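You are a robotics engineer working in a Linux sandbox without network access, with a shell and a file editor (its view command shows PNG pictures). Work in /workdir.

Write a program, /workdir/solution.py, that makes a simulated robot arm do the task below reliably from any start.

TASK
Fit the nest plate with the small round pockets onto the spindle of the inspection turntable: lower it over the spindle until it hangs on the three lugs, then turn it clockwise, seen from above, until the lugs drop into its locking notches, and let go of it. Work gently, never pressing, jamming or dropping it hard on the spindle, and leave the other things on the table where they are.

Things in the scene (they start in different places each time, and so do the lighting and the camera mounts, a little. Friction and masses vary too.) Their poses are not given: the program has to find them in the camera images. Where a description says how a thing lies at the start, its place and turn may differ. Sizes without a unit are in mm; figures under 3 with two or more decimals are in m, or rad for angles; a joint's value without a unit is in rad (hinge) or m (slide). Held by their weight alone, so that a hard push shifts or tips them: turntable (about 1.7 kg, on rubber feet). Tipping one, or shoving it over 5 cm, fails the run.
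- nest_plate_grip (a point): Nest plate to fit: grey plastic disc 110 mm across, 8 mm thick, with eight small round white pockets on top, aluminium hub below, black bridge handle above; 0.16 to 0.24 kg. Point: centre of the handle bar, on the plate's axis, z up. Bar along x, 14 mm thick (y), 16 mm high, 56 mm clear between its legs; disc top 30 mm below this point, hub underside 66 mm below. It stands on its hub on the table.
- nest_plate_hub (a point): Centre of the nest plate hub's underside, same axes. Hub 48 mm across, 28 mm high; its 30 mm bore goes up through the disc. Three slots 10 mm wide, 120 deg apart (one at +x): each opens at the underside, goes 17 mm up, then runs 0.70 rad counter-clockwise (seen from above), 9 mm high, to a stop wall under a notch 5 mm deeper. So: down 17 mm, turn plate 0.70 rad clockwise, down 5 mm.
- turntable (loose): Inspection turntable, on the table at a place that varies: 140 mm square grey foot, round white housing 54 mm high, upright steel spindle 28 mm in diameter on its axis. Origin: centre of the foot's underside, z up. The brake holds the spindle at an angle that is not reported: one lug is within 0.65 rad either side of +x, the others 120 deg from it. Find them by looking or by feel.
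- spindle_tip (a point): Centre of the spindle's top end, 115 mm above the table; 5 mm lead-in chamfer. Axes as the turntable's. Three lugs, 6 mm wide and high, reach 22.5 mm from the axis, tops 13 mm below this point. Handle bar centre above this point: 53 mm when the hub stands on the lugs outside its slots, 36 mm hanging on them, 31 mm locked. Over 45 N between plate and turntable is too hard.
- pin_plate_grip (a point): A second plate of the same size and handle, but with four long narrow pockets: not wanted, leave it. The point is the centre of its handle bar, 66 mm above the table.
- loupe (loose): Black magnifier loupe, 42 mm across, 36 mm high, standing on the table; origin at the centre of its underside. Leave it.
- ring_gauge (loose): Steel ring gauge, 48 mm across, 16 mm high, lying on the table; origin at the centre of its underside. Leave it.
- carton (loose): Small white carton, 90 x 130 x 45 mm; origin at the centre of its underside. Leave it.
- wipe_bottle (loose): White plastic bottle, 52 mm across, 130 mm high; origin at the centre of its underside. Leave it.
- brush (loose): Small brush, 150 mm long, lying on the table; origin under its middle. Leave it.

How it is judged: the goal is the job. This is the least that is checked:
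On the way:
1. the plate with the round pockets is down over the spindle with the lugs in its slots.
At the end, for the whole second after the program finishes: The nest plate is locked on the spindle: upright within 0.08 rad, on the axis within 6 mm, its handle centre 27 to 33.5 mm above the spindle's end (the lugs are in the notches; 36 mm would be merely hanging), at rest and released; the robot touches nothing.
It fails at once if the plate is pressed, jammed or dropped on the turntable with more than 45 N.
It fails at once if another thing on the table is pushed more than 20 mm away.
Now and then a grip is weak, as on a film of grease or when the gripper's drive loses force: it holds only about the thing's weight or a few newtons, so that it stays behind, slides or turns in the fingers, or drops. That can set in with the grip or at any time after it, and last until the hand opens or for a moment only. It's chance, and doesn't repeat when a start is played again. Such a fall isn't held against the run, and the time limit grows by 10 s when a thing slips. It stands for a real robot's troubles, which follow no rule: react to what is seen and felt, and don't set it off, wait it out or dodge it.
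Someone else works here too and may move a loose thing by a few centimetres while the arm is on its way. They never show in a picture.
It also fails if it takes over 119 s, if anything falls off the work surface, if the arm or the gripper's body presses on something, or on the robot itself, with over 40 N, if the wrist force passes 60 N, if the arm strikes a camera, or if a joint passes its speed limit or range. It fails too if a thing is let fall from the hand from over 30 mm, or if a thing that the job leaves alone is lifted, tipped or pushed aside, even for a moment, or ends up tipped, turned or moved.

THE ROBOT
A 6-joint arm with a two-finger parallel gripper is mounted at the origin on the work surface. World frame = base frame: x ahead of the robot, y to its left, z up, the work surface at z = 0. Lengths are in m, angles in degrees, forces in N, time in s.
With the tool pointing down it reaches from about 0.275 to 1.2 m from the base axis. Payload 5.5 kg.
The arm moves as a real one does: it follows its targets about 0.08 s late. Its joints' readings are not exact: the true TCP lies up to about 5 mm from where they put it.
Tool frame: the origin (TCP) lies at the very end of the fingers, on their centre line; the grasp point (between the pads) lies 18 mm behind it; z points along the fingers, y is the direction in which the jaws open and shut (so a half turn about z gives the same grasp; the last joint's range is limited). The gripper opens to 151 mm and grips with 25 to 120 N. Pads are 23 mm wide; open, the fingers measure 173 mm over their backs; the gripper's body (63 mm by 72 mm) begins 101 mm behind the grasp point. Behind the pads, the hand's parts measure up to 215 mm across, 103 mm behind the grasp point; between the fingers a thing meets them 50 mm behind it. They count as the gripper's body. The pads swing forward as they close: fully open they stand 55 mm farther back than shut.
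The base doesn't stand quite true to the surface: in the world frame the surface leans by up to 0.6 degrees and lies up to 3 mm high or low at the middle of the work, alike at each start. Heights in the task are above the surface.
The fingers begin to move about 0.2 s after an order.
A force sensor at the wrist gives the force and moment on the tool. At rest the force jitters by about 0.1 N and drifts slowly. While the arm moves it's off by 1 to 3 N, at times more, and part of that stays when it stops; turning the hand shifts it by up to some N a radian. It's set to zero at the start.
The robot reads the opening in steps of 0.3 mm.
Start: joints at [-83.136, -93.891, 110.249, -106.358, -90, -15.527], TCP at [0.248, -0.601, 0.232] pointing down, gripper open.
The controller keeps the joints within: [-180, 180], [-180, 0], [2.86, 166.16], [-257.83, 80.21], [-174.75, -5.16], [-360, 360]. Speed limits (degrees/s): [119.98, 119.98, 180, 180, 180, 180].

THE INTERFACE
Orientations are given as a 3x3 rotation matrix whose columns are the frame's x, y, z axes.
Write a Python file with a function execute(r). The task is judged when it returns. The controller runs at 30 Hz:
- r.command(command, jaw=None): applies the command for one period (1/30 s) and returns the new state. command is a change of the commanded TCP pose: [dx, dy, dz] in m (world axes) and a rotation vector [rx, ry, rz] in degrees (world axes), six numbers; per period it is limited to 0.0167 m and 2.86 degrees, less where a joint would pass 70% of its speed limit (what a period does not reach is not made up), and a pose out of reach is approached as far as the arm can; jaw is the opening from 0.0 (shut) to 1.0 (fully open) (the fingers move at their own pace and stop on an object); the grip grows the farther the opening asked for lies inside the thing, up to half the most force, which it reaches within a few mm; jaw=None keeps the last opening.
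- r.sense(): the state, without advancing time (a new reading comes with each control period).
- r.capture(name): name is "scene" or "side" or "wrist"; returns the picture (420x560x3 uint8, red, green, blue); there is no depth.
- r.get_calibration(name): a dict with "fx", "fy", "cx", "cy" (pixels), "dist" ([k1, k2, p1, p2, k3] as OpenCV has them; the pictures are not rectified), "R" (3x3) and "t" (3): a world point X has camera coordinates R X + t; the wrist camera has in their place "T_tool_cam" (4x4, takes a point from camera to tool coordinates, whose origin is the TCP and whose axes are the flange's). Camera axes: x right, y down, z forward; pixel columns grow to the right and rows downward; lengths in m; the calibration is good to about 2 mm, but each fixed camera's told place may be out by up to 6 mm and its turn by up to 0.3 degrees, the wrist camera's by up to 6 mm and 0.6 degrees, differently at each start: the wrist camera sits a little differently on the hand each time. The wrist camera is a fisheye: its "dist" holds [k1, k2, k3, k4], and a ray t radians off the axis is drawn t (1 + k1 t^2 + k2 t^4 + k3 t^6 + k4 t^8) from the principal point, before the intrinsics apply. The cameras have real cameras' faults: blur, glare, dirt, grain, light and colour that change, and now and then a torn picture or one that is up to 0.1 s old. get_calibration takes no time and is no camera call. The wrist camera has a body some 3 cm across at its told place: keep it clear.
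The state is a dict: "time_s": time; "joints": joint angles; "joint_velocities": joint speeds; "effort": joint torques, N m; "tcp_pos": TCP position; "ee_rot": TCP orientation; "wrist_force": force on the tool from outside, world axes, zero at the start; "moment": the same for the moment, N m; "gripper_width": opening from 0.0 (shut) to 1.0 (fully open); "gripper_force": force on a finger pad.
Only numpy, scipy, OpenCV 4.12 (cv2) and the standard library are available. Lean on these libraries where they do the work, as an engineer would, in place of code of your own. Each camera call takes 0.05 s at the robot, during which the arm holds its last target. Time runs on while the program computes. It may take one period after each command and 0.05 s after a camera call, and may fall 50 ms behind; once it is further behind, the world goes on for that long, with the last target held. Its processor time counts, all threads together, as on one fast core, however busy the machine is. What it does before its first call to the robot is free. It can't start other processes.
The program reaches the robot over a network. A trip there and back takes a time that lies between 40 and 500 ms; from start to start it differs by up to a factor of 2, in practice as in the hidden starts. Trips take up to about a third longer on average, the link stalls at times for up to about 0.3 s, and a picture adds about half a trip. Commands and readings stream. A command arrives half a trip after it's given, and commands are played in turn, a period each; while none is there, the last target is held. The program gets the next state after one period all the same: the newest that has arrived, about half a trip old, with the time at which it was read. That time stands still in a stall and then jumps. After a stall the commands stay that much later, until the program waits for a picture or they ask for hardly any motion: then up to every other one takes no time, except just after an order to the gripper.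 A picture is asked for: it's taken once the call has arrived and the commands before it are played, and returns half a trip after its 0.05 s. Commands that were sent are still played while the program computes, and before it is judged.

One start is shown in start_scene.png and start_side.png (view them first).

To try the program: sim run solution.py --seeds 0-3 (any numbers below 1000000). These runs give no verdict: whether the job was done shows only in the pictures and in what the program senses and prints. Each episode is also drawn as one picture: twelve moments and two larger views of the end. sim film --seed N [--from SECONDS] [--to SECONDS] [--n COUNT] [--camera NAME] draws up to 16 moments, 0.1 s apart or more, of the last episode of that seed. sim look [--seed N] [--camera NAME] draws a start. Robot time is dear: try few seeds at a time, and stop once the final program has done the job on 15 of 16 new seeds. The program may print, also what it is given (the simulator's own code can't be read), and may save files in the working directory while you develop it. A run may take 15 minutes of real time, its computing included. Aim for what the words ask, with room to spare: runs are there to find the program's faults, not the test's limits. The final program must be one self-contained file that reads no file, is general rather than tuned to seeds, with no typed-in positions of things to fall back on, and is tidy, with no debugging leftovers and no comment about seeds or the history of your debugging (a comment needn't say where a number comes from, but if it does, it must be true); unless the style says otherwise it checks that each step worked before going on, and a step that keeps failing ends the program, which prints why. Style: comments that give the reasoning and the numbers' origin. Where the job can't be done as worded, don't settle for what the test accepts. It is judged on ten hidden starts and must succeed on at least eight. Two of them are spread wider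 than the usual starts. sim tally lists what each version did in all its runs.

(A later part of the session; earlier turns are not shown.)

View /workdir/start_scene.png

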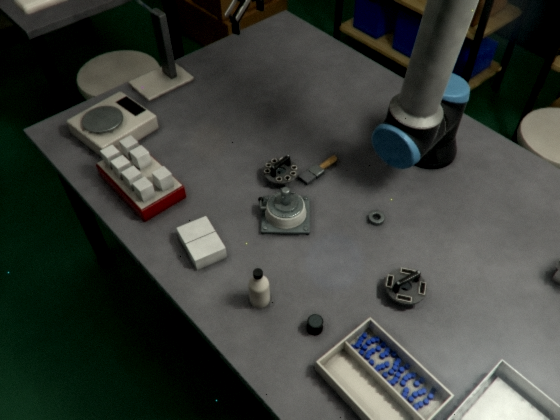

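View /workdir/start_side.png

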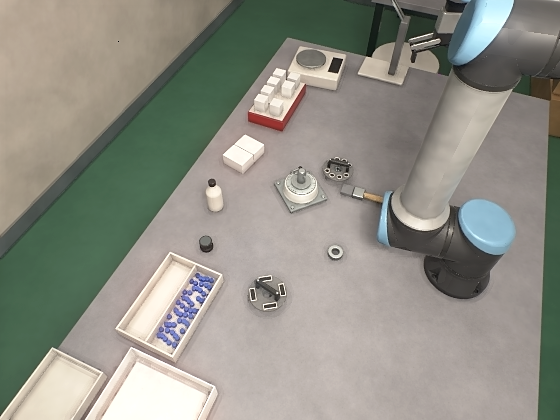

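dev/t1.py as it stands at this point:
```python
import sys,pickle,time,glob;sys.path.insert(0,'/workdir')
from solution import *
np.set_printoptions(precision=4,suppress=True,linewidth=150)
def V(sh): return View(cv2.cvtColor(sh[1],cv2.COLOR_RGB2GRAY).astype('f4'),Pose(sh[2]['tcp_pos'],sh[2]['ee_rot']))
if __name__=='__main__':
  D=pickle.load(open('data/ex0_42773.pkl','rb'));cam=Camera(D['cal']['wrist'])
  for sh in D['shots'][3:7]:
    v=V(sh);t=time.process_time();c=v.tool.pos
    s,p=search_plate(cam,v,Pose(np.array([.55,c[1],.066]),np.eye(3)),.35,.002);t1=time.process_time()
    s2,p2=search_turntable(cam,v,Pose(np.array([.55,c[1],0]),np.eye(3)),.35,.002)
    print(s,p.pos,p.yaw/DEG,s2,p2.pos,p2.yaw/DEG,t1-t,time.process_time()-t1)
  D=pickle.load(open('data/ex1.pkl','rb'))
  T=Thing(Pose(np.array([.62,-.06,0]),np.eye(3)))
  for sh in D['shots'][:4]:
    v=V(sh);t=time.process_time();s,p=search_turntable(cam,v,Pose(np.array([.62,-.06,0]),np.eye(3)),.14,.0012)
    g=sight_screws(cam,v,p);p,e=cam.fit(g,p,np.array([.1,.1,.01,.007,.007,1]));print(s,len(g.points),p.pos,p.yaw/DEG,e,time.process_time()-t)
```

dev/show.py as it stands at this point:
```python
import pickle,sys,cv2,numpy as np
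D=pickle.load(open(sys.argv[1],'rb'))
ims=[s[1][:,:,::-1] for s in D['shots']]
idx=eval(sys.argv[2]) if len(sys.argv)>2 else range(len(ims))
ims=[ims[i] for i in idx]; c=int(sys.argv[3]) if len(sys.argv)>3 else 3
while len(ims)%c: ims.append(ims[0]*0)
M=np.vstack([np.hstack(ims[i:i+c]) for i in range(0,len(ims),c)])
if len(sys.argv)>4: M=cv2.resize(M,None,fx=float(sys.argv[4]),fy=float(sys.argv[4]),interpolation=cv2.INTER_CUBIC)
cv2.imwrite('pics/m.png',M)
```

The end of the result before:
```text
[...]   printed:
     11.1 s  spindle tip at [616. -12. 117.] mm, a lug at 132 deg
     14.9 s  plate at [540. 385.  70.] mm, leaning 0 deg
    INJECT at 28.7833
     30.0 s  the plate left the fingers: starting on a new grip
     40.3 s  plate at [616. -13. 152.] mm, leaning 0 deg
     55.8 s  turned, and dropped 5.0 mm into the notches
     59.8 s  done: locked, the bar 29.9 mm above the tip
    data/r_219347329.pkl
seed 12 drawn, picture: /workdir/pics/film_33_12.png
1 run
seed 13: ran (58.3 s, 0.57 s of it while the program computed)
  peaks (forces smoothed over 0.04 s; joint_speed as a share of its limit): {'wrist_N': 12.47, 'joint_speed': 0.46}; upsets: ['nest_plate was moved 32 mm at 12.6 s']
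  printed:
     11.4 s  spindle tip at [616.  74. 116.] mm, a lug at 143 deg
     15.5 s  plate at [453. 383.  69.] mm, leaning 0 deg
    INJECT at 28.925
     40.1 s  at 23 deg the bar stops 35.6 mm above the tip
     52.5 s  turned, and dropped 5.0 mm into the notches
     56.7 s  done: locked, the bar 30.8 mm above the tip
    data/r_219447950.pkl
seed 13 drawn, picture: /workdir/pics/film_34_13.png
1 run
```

```bash
cd /workdir; cat > dev/t5.py <<'E'
from t1 import *
D=pickle.load(open(sys.argv[1],'rb'));cam=Camera(D['cal']['wrist']);I=[]
for sh in D['shots']:
    st=sh[2]
    if st['gripper_width']<.11:
        v=View(V(sh).grey,Pose(np.zeros(3),np.eye(3)));g=Pose(-.016*UP,hand_down(0.))
        s=sight_rings(cam,v,g,RINGS[:4])
        if len(s.points)>1:
            p,e=cam.fit(s,g,np.array([.01,.01,.01,1e-3,1e-3,.3*DEG]))
            print('%.1f'%st['time_s'],'%.1f %.1f'%(st['gripper_width']*151,st['gripper_force']),(st['tcp_pos']*1e3).round(),len(s.points),(p.pos*1e3).round(2),round(e,2),s.pixels.ravel().round(1))
        I.append(cv2.resize(sh[1][160:270,215:330,::-1],None,fx=2.5,fy=2.5,interpolation=2))
while len(I)%6:I.append(I[0]*0)
cv2.imwrite('pics/m.png',np.vstack([np.hstack(I[i:i+6]) for i in range(0,len(I),6)]))
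E
python3 dev/t5.py data/r_219100116.pkl
```

View /workdir/pics/m.png

View /workdir/pics/film_32_11.png

```text
19.2 14.3 0.0 [ 520. -356.   43.] 3 [ -3.29  -4.39 -15.42] 0.08 [243.4 191.1 231.6 208.8 287.3 190.5]
20.2 14.3 0.0 [ 520. -356.   55.] 2 [-2.93 -4.27 -5.43] 0.03 [244.9 188.3 233.5 205.2]
20.9 14.3 0.0 [ 520. -356.   55.] 2 [-2.93 -4.28 -5.37] 0.03 [244.9 188.3 233.5 205.2]
32.7 13.7 7.1 [ 520. -356.   44.] 4 [ -3.34  -4.3  -15.16] 0.06 [243.6 191.  231.8 208.6 287.5 190.5 300.5 208.3]
33.7 13.5 7.1 [ 521. -356.   56.] 2 [-3.15 -4.29 -4.87] 0.04 [245.  188.4 233.6 205.2]
34.5 13.5 7.1 [ 521. -356.   56.] 2 [-3.24 -4.33 -4.59] 0.04 [245.  188.4 233.6 205.2]
46.1 10.9 60.2 [ 520. -355.   43.] 4 [ -3.44  -4.46 -15.25] 0.07 [243.4 191.1 231.6 208.8 287.3 190.6 300.4 208.2]
47.2 10.9 60.2 [ 520. -355.   55.] 4 [ -3.46  -4.47 -15.24] 0.08 [243.4 191.1 231.6 208.9 287.3 190.6 300.3 208.2]
50.7 9.9 65.5 [456.  81. 195.] 3 [ -3.59  -4.29 -10.72] 0.06 [244.2 190.2 232.5 207.5 287.3 189.7]
51.5 9.9 65.5 [456.  81. 195.] 3 [ -3.62  -4.3  -10.69] 0.06 [244.2 190.2 232.5 207.5 287.3 189.7]
54.1 9.9 65.5 [ 520. -355.  195.] 3 [ -3.62  -4.37 -10.35] 0.03 [244.2 190.  232.6 207.3 287.3 189.7]
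69.5 10.9 60.2 [ 520. -356.   43.] 4 [ -3.36  -4.44 -15.3 ] 0.08 [243.4 191.1 231.6 208.8 287.3 190.5 300.3 208.2]
70.5 10.9 60.2 [ 520. -356.   55.] 3 [ -3.27  -4.37 -15.65] 0.08 [243.4 191.1 231.6 208.8 287.3 190.5]
74.0 10.9 60.2 [456.  81. 195.] 2 [ -2.9   -4.26 -17.02] 0.09 [231.5 209.  287.4 190.5]
75.7 10.9 60.2 [570.  67. 195.] 3 [ -3.41  -4.51 -15.87] 0.14 [231.5 209.  287.3 190.6 300.3 208.5]
83.8 10.9 61.0 [571.  67. 149.] 3 [ -3.42  -4.51 -15.97] 0.16 [231.5 209.  287.3 190.5 300.3 208.5]
93.8 10.9 61.0 [572.  67. 132.] 2 [ -2.68  -4.35 -16.83] 0.08 [231.4 208.7 287.4 190.3]
```

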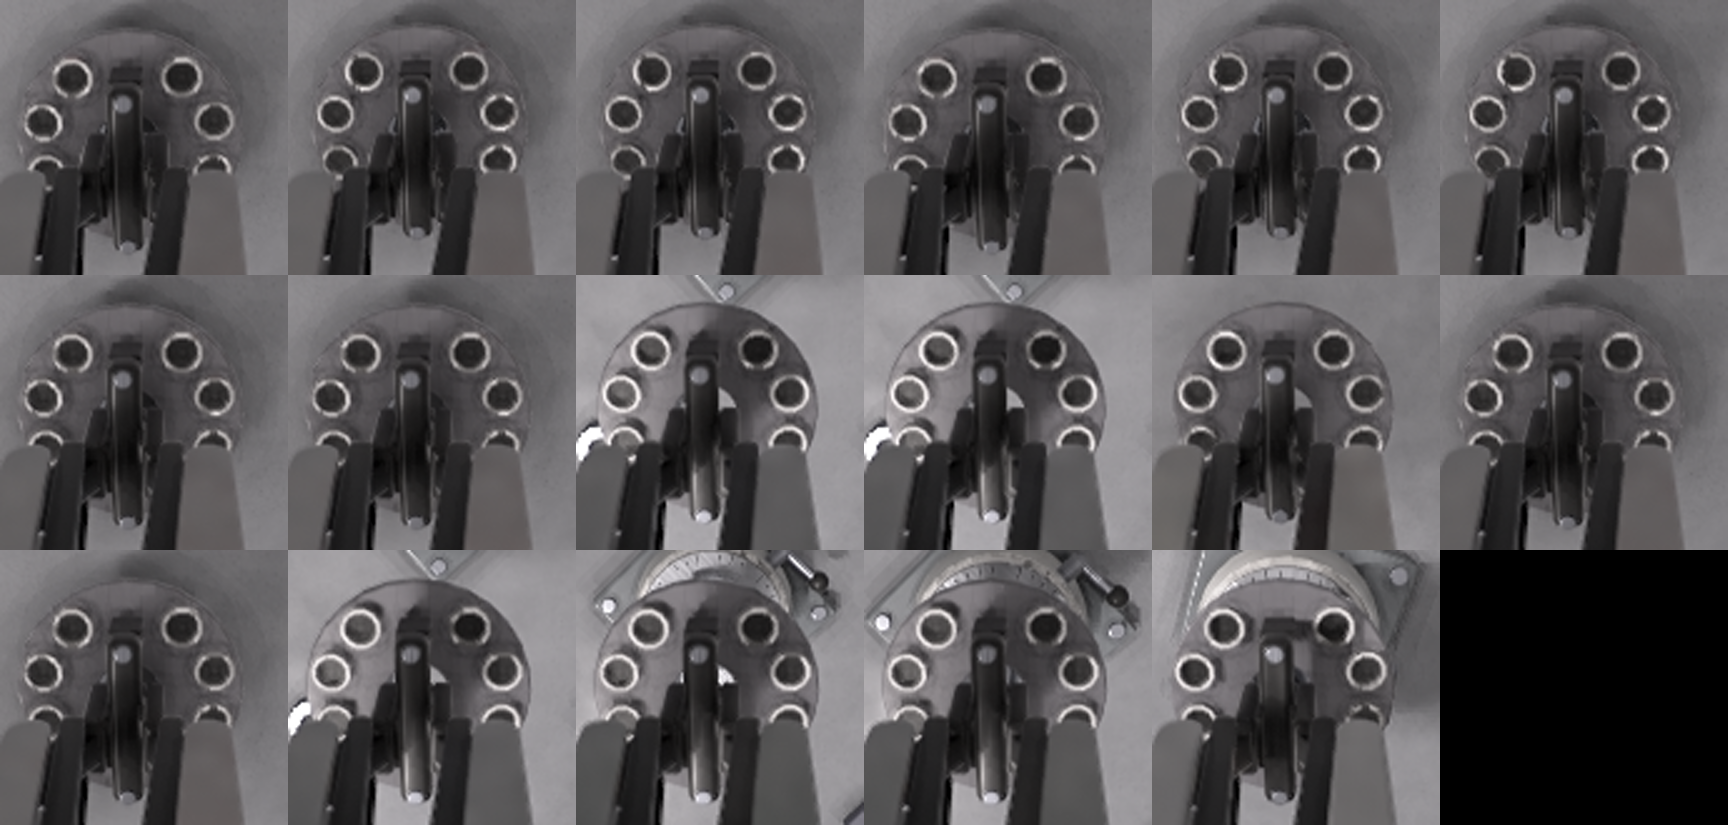

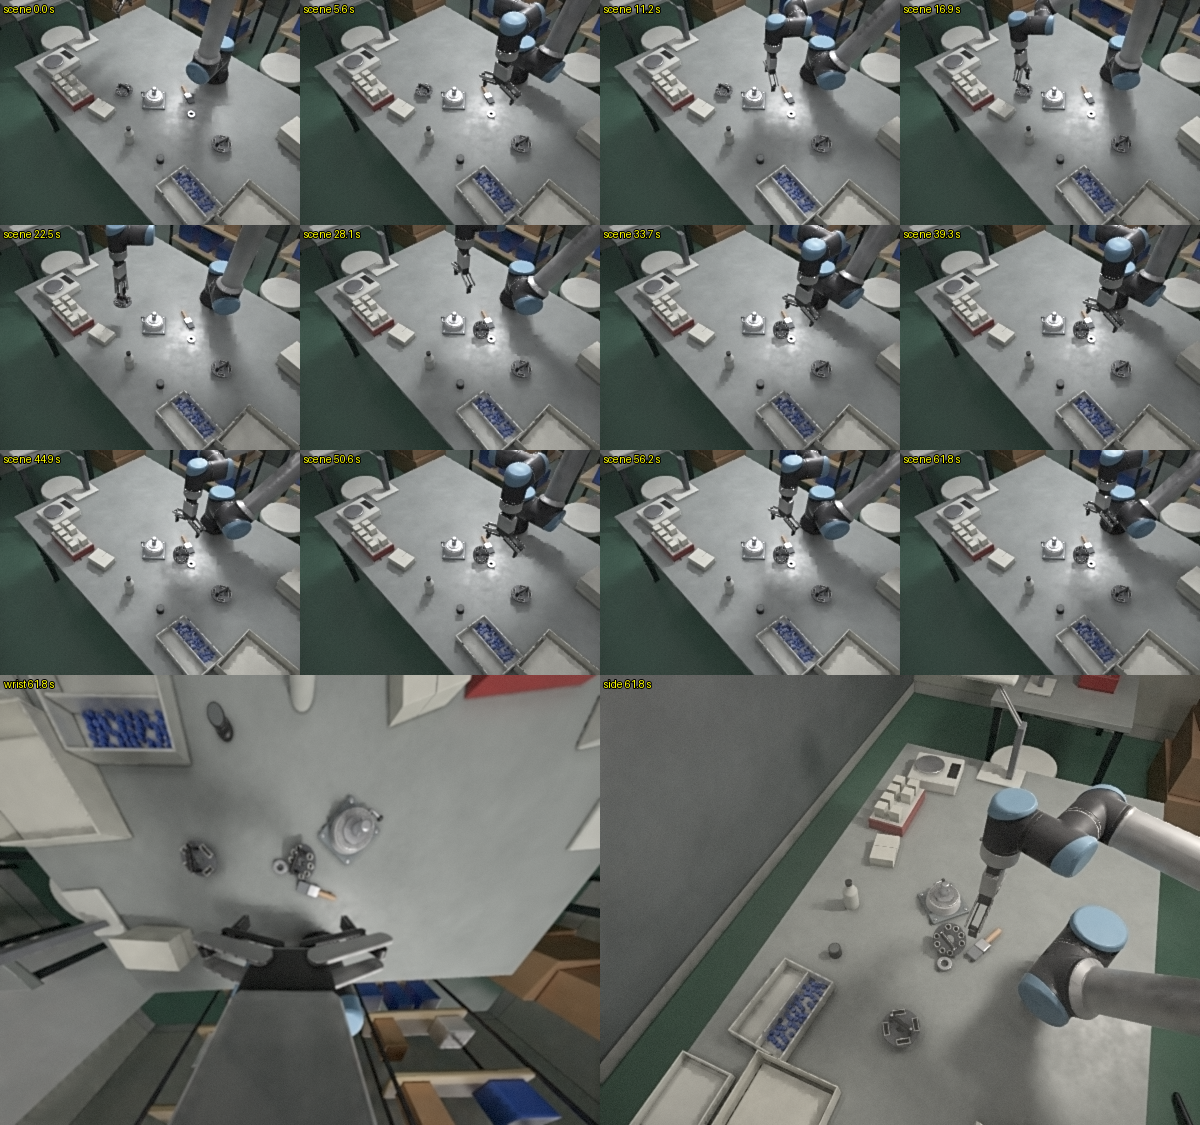

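```bash
cd /workdir; cat > dev/t6.py <<'E'
from t1 import *
D=pickle.load(open('data/r_219222017.pkl','rb'));cam=Camera(D['cal']['wrist'])
for i,sh in enumerate(D['shots']):
    if 26<sh[2]['time_s']<42:
        v=V(sh);t=time.process_time()
        f=search_fallen_plate(cam,v,np.array([.42,.03,0]),.12,.002)
        print(i,round(sh[2]['time_s'],1),v.tool.pos,round(time.process_time()-t,2))
        for s,p in f[:3]:
            r=pin_down_plate(cam,v,p);print('    ',round(s,2),p.pos,p.rot[:,2],r and (len(r[0].points),r[1].pos,r[1].rot[:,2]))
E
python3 dev/t6.py; python3 dev/show.py data/r_219222017.pkl "[10,11,12,13,14,15,16,17,18]"
```

View /workdir/pics/m.png

```text
11 29.1 [ 0.46 -0.22  0.25] 0.75
     0.3 [ 0.3534 -0.0079  0.1083] [-0.3619  0.4981  0.788 ] None
     0.29 [0.362  0.0079 0.1322] [0.     0.6157 0.788 ] None
     0.29 [ 0.43  -0.038  0.06 ] [0. 0. 1.] None
12 31.6 [0.46 0.22 0.25] 1.15
     0.69 [0.382  0.0741 0.0805] [0.     0.6157 0.788 ] (7, array([0.3753, 0.0699, 0.0604]), array([0.0333, 0.6843, 0.7284]))
     0.65 [0.3814 0.0631 0.0568] [0.3619 0.4981 0.788 ] (7, array([0.3753, 0.0699, 0.0604]), array([0.0333, 0.6843, 0.7285]))
     0.63 [0.374  0.0662 0.0592] [0.     0.6157 0.788 ] (7, array([0.3753, 0.0699, 0.0604]), array([0.0332, 0.6842, 0.7285]))
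13 34.7 [0.2977 0.0725 0.1108] 0.83
     0.54 [0.374  0.0726 0.0543] [0.     0.6157 0.788 ] None
     0.49 [0.376  0.0757 0.0793] [0.     0.6157 0.788 ] None
     0.44 [0.37   0.0708 0.0435] [0.     0.3746 0.9272] None
14 35.6 [0.2977 0.0725 0.1108] 0.8
     0.54 [0.374  0.0726 0.0543] [0.     0.6157 0.788 ] None
     0.48 [0.376  0.0757 0.0793] [0.     0.6157 0.788 ] None
     0.44 [0.37   0.0708 0.0435] [0.     0.3746 0.9272] None
15 36.4 [0.2977 0.0725 0.1108] 0.76
     0.54 [0.374  0.0726 0.0543] [0.     0.6157 0.788 ] None
     0.49 [0.376  0.0757 0.0793] [0.     0.6157 0.788 ] None
     0.44 [0.37   0.0708 0.0435] [0.     0.3746 0.9272] None
16 39.4 [0.46 0.22 0.25] 1.09
     0.69 [0.382  0.0741 0.0805] [0.     0.6157 0.788 ] (7, array([0.3752, 0.0699, 0.0602]), array([0.0344, 0.6839, 0.7287]))
     0.65 [0.3814 0.0631 0.0568] [0.3619 0.4981 0.788 ] (7, array([0.3752, 0.0699, 0.0601]), array([0.0345, 0.6838, 0.7288]))
     0.64 [0.374  0.0662 0.0592] [0.     0.6157 0.788 ] (7, array([0.3752, 0.0698, 0.0601]), array([0.0344, 0.6838, 0.7288]))
17 41.9 [ 0.46 -0.22  0.25] 1.1
     0.29 [ 0.3534 -0.0079  0.1083] [-0.3619  0.4981  0.788 ] None
     0.28 [0.364  0.0064 0.1335] [0.     0.6157 0.788 ] None
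     0.28 [0.474  0.0912 0.0903] [0.     0.3746 0.9272] None
```

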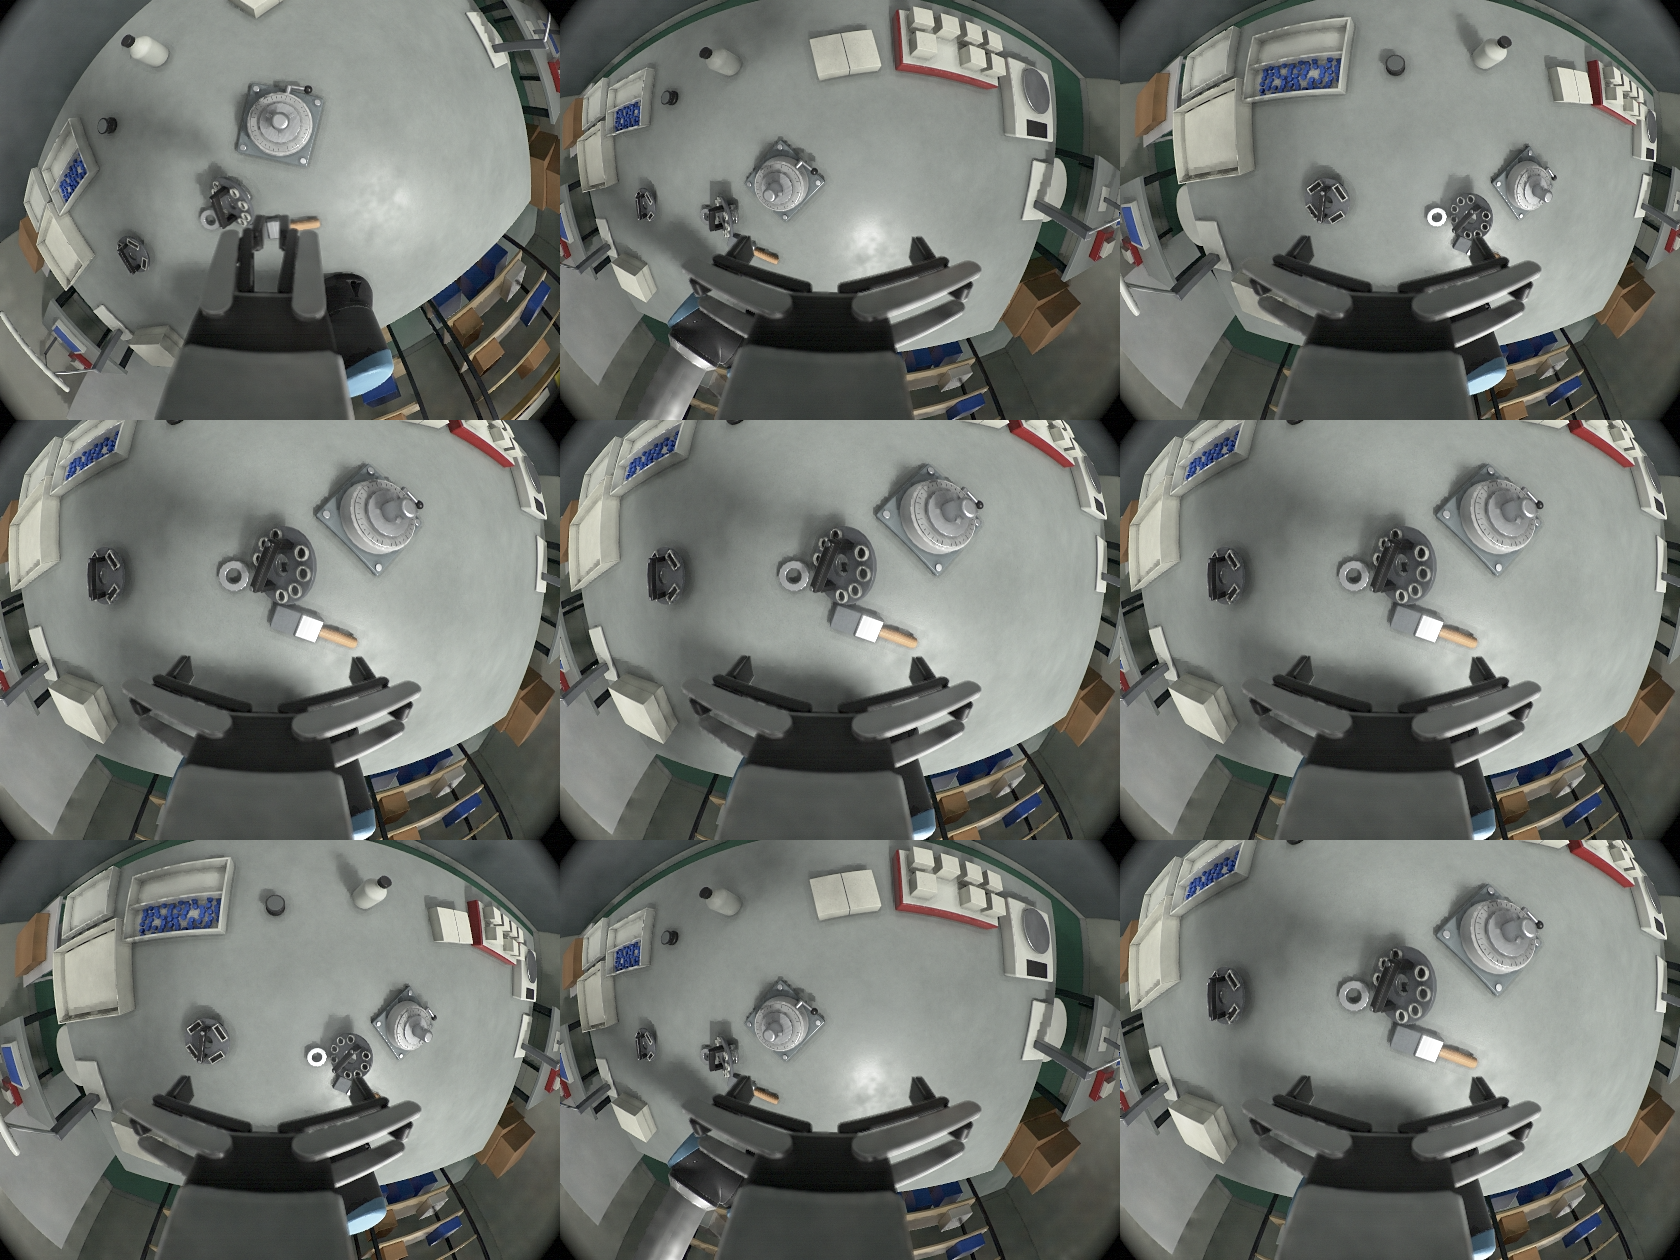

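```bash
cd /workdir; python3 - <<'E'
import pickle,numpy as np,glob
L=pickle.load(open('data/r_219100116.pkl','rb'))['log']
for c,s in L:
    t=s['time_s']
    if 31.3<t<32.2 or 44.6<t<45.5 or 47.3<t<50.1 and abs(s['gripper_force']-60.2)>1: print('%.2f %.1f %.1f z%.0f'%(t,s['gripper_width']*151,s['gripper_force'],s['tcp_pos'][2]*1e3),s['wrist_force'].round(1))
E
```

```text
31.31 42.0 0.0 z43 [ 0.  -0.5  0. ]
31.33 42.0 0.0 z43 [-0.1 -0.4  0.2]
31.37 42.0 0.0 z43 [-0.1 -0.3  0.2]
31.40 42.0 0.0 z43 [ 0.  -0.6  0.2]
31.43 42.0 0.0 z43 [-0.  -0.4  0.2]
31.47 42.0 0.0 z43 [ 0.  -0.4  0.1]
31.50 42.0 0.0 z43 [-0.1 -0.4  0.1]
31.54 42.0 0.0 z43 [ 0.  -0.6  0.2]
31.57 42.0 0.0 z43 [ 0.1 -0.5  0. ]
31.61 42.0 0.0 z43 [ 0.  -0.4  0. ]
31.61 42.0 0.0 z43 [ 0.  -0.4  0. ]
31.63 42.0 0.0 z43 [-0.1 -0.5  0. ]
31.67 40.5 0.0 z43 [ 0.2 -0.4  0.2]
31.73 30.3 0.0 z43 [-0.  -0.5  0.1]
31.77 24.9 0.0 z43 [-0.1 -0.4  0.1]
31.82 17.1 0.0 z43 [-0.1 -0.5  0.2]
31.85 12.2 37.3 z43 [-5.6  5.1 23.5]
31.88 10.9 60.7 z43 [ 0.1 -0.9  5.2]
31.89 10.9 60.6 z43 [ 0.  -0.6  4.9]
31.89 10.9 60.6 z43 [ 0.  -0.6  4.9]
31.97 10.9 60.7 z43 [ 0.3 -0.7  6. ]
31.99 10.9 60.7 z43 [ 0.  -0.7  6. ]
32.02 10.9 60.7 z43 [ 0.2 -0.8  6. ]
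32.06 10.9 60.7 z43 [-0.  -0.9  5.4]
32.06 10.9 60.7 z43 [-0.  -0.9  5.4]
32.08 10.9 60.7 z43 [ 0.2 -1.   5.7]
32.12 13.0 21.1 z43 [-0.  -0.5  0.1]
32.15 13.5 9.2 z43 [ 0.1 -1.   0.7]
44.62 42.0 0.0 z42 [ 0.1 -0.6  0.4]
44.66 42.0 0.0 z42 [ 0.  -0.6  0.2]
44.70 42.0 0.0 z42 [-0.1 -0.7  0.3]
44.73 42.0 0.0 z42 [-0.2 -0.6  0.2]
44.76 42.0 0.0 z42 [-0.  -0.6  0.2]
44.79 42.0 0.0 z42 [ 0.1 -0.6  0.2]
44.83 42.0 0.0 z42 [-0.  -0.7  0.3]
44.87 42.0 0.0 z42 [-0.2 -0.7  0.2]
44.90 42.0 0.0 z42 [-0.2 -0.6  0.4]
44.93 42.0 0.0 z42 [-0.  -0.7  0.2]
44.98 42.0 0.0 z42 [ 0.1 -0.6  0.3]
45.01 42.0 0.0 z42 [ 0.  -0.7  0.3]
45.04 42.0 0.0 z42 [-0.  -0.7  0.3]
45.08 41.5 0.0 z42 [ 0.  -0.7  0.2]
45.11 36.8 0.0 z42 [ 0.  -0.8  0.1]
45.12 34.2 0.0 z42 [ 0.  -0.7  0.3]
45.16 29.0 0.0 z42 [-0.1 -0.7  0.1]
45.19 23.6 0.0 z42 [ 0.2 -0.8  0.2]
45.23 17.1 0.0 z42 [ 0.1 -0.6  0.1]
45.27 12.2 37.3 z43 [-6.2  4.3 23.3]
45.30 10.9 60.7 z43 [ 0.1 -1.1  5.4]
45.33 10.9 60.7 z43 [ 0.  -1.2  6.3]
45.37 10.9 60.7 z43 [ 0.1 -1.   6.1]
45.40 10.9 60.7 z43 [ 0.1 -1.   6.4]
45.43 10.9 60.7 z43 [-0.1 -1.   6.2]
45.47 10.9 60.7 z43 [ 0.1 -0.9  6.2]
49.98 11.7 50.1 z195 [-0.7  0.6 -2. ]
50.01 13.0 22.8 z195 [-0.7 -0.2 -1.3]
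50.04 13.2 17.1 z195 [-0.1  0.2 -0.5]
50.08 9.9 66.0 z195 [ 0.1  0.4 -3.4]
```

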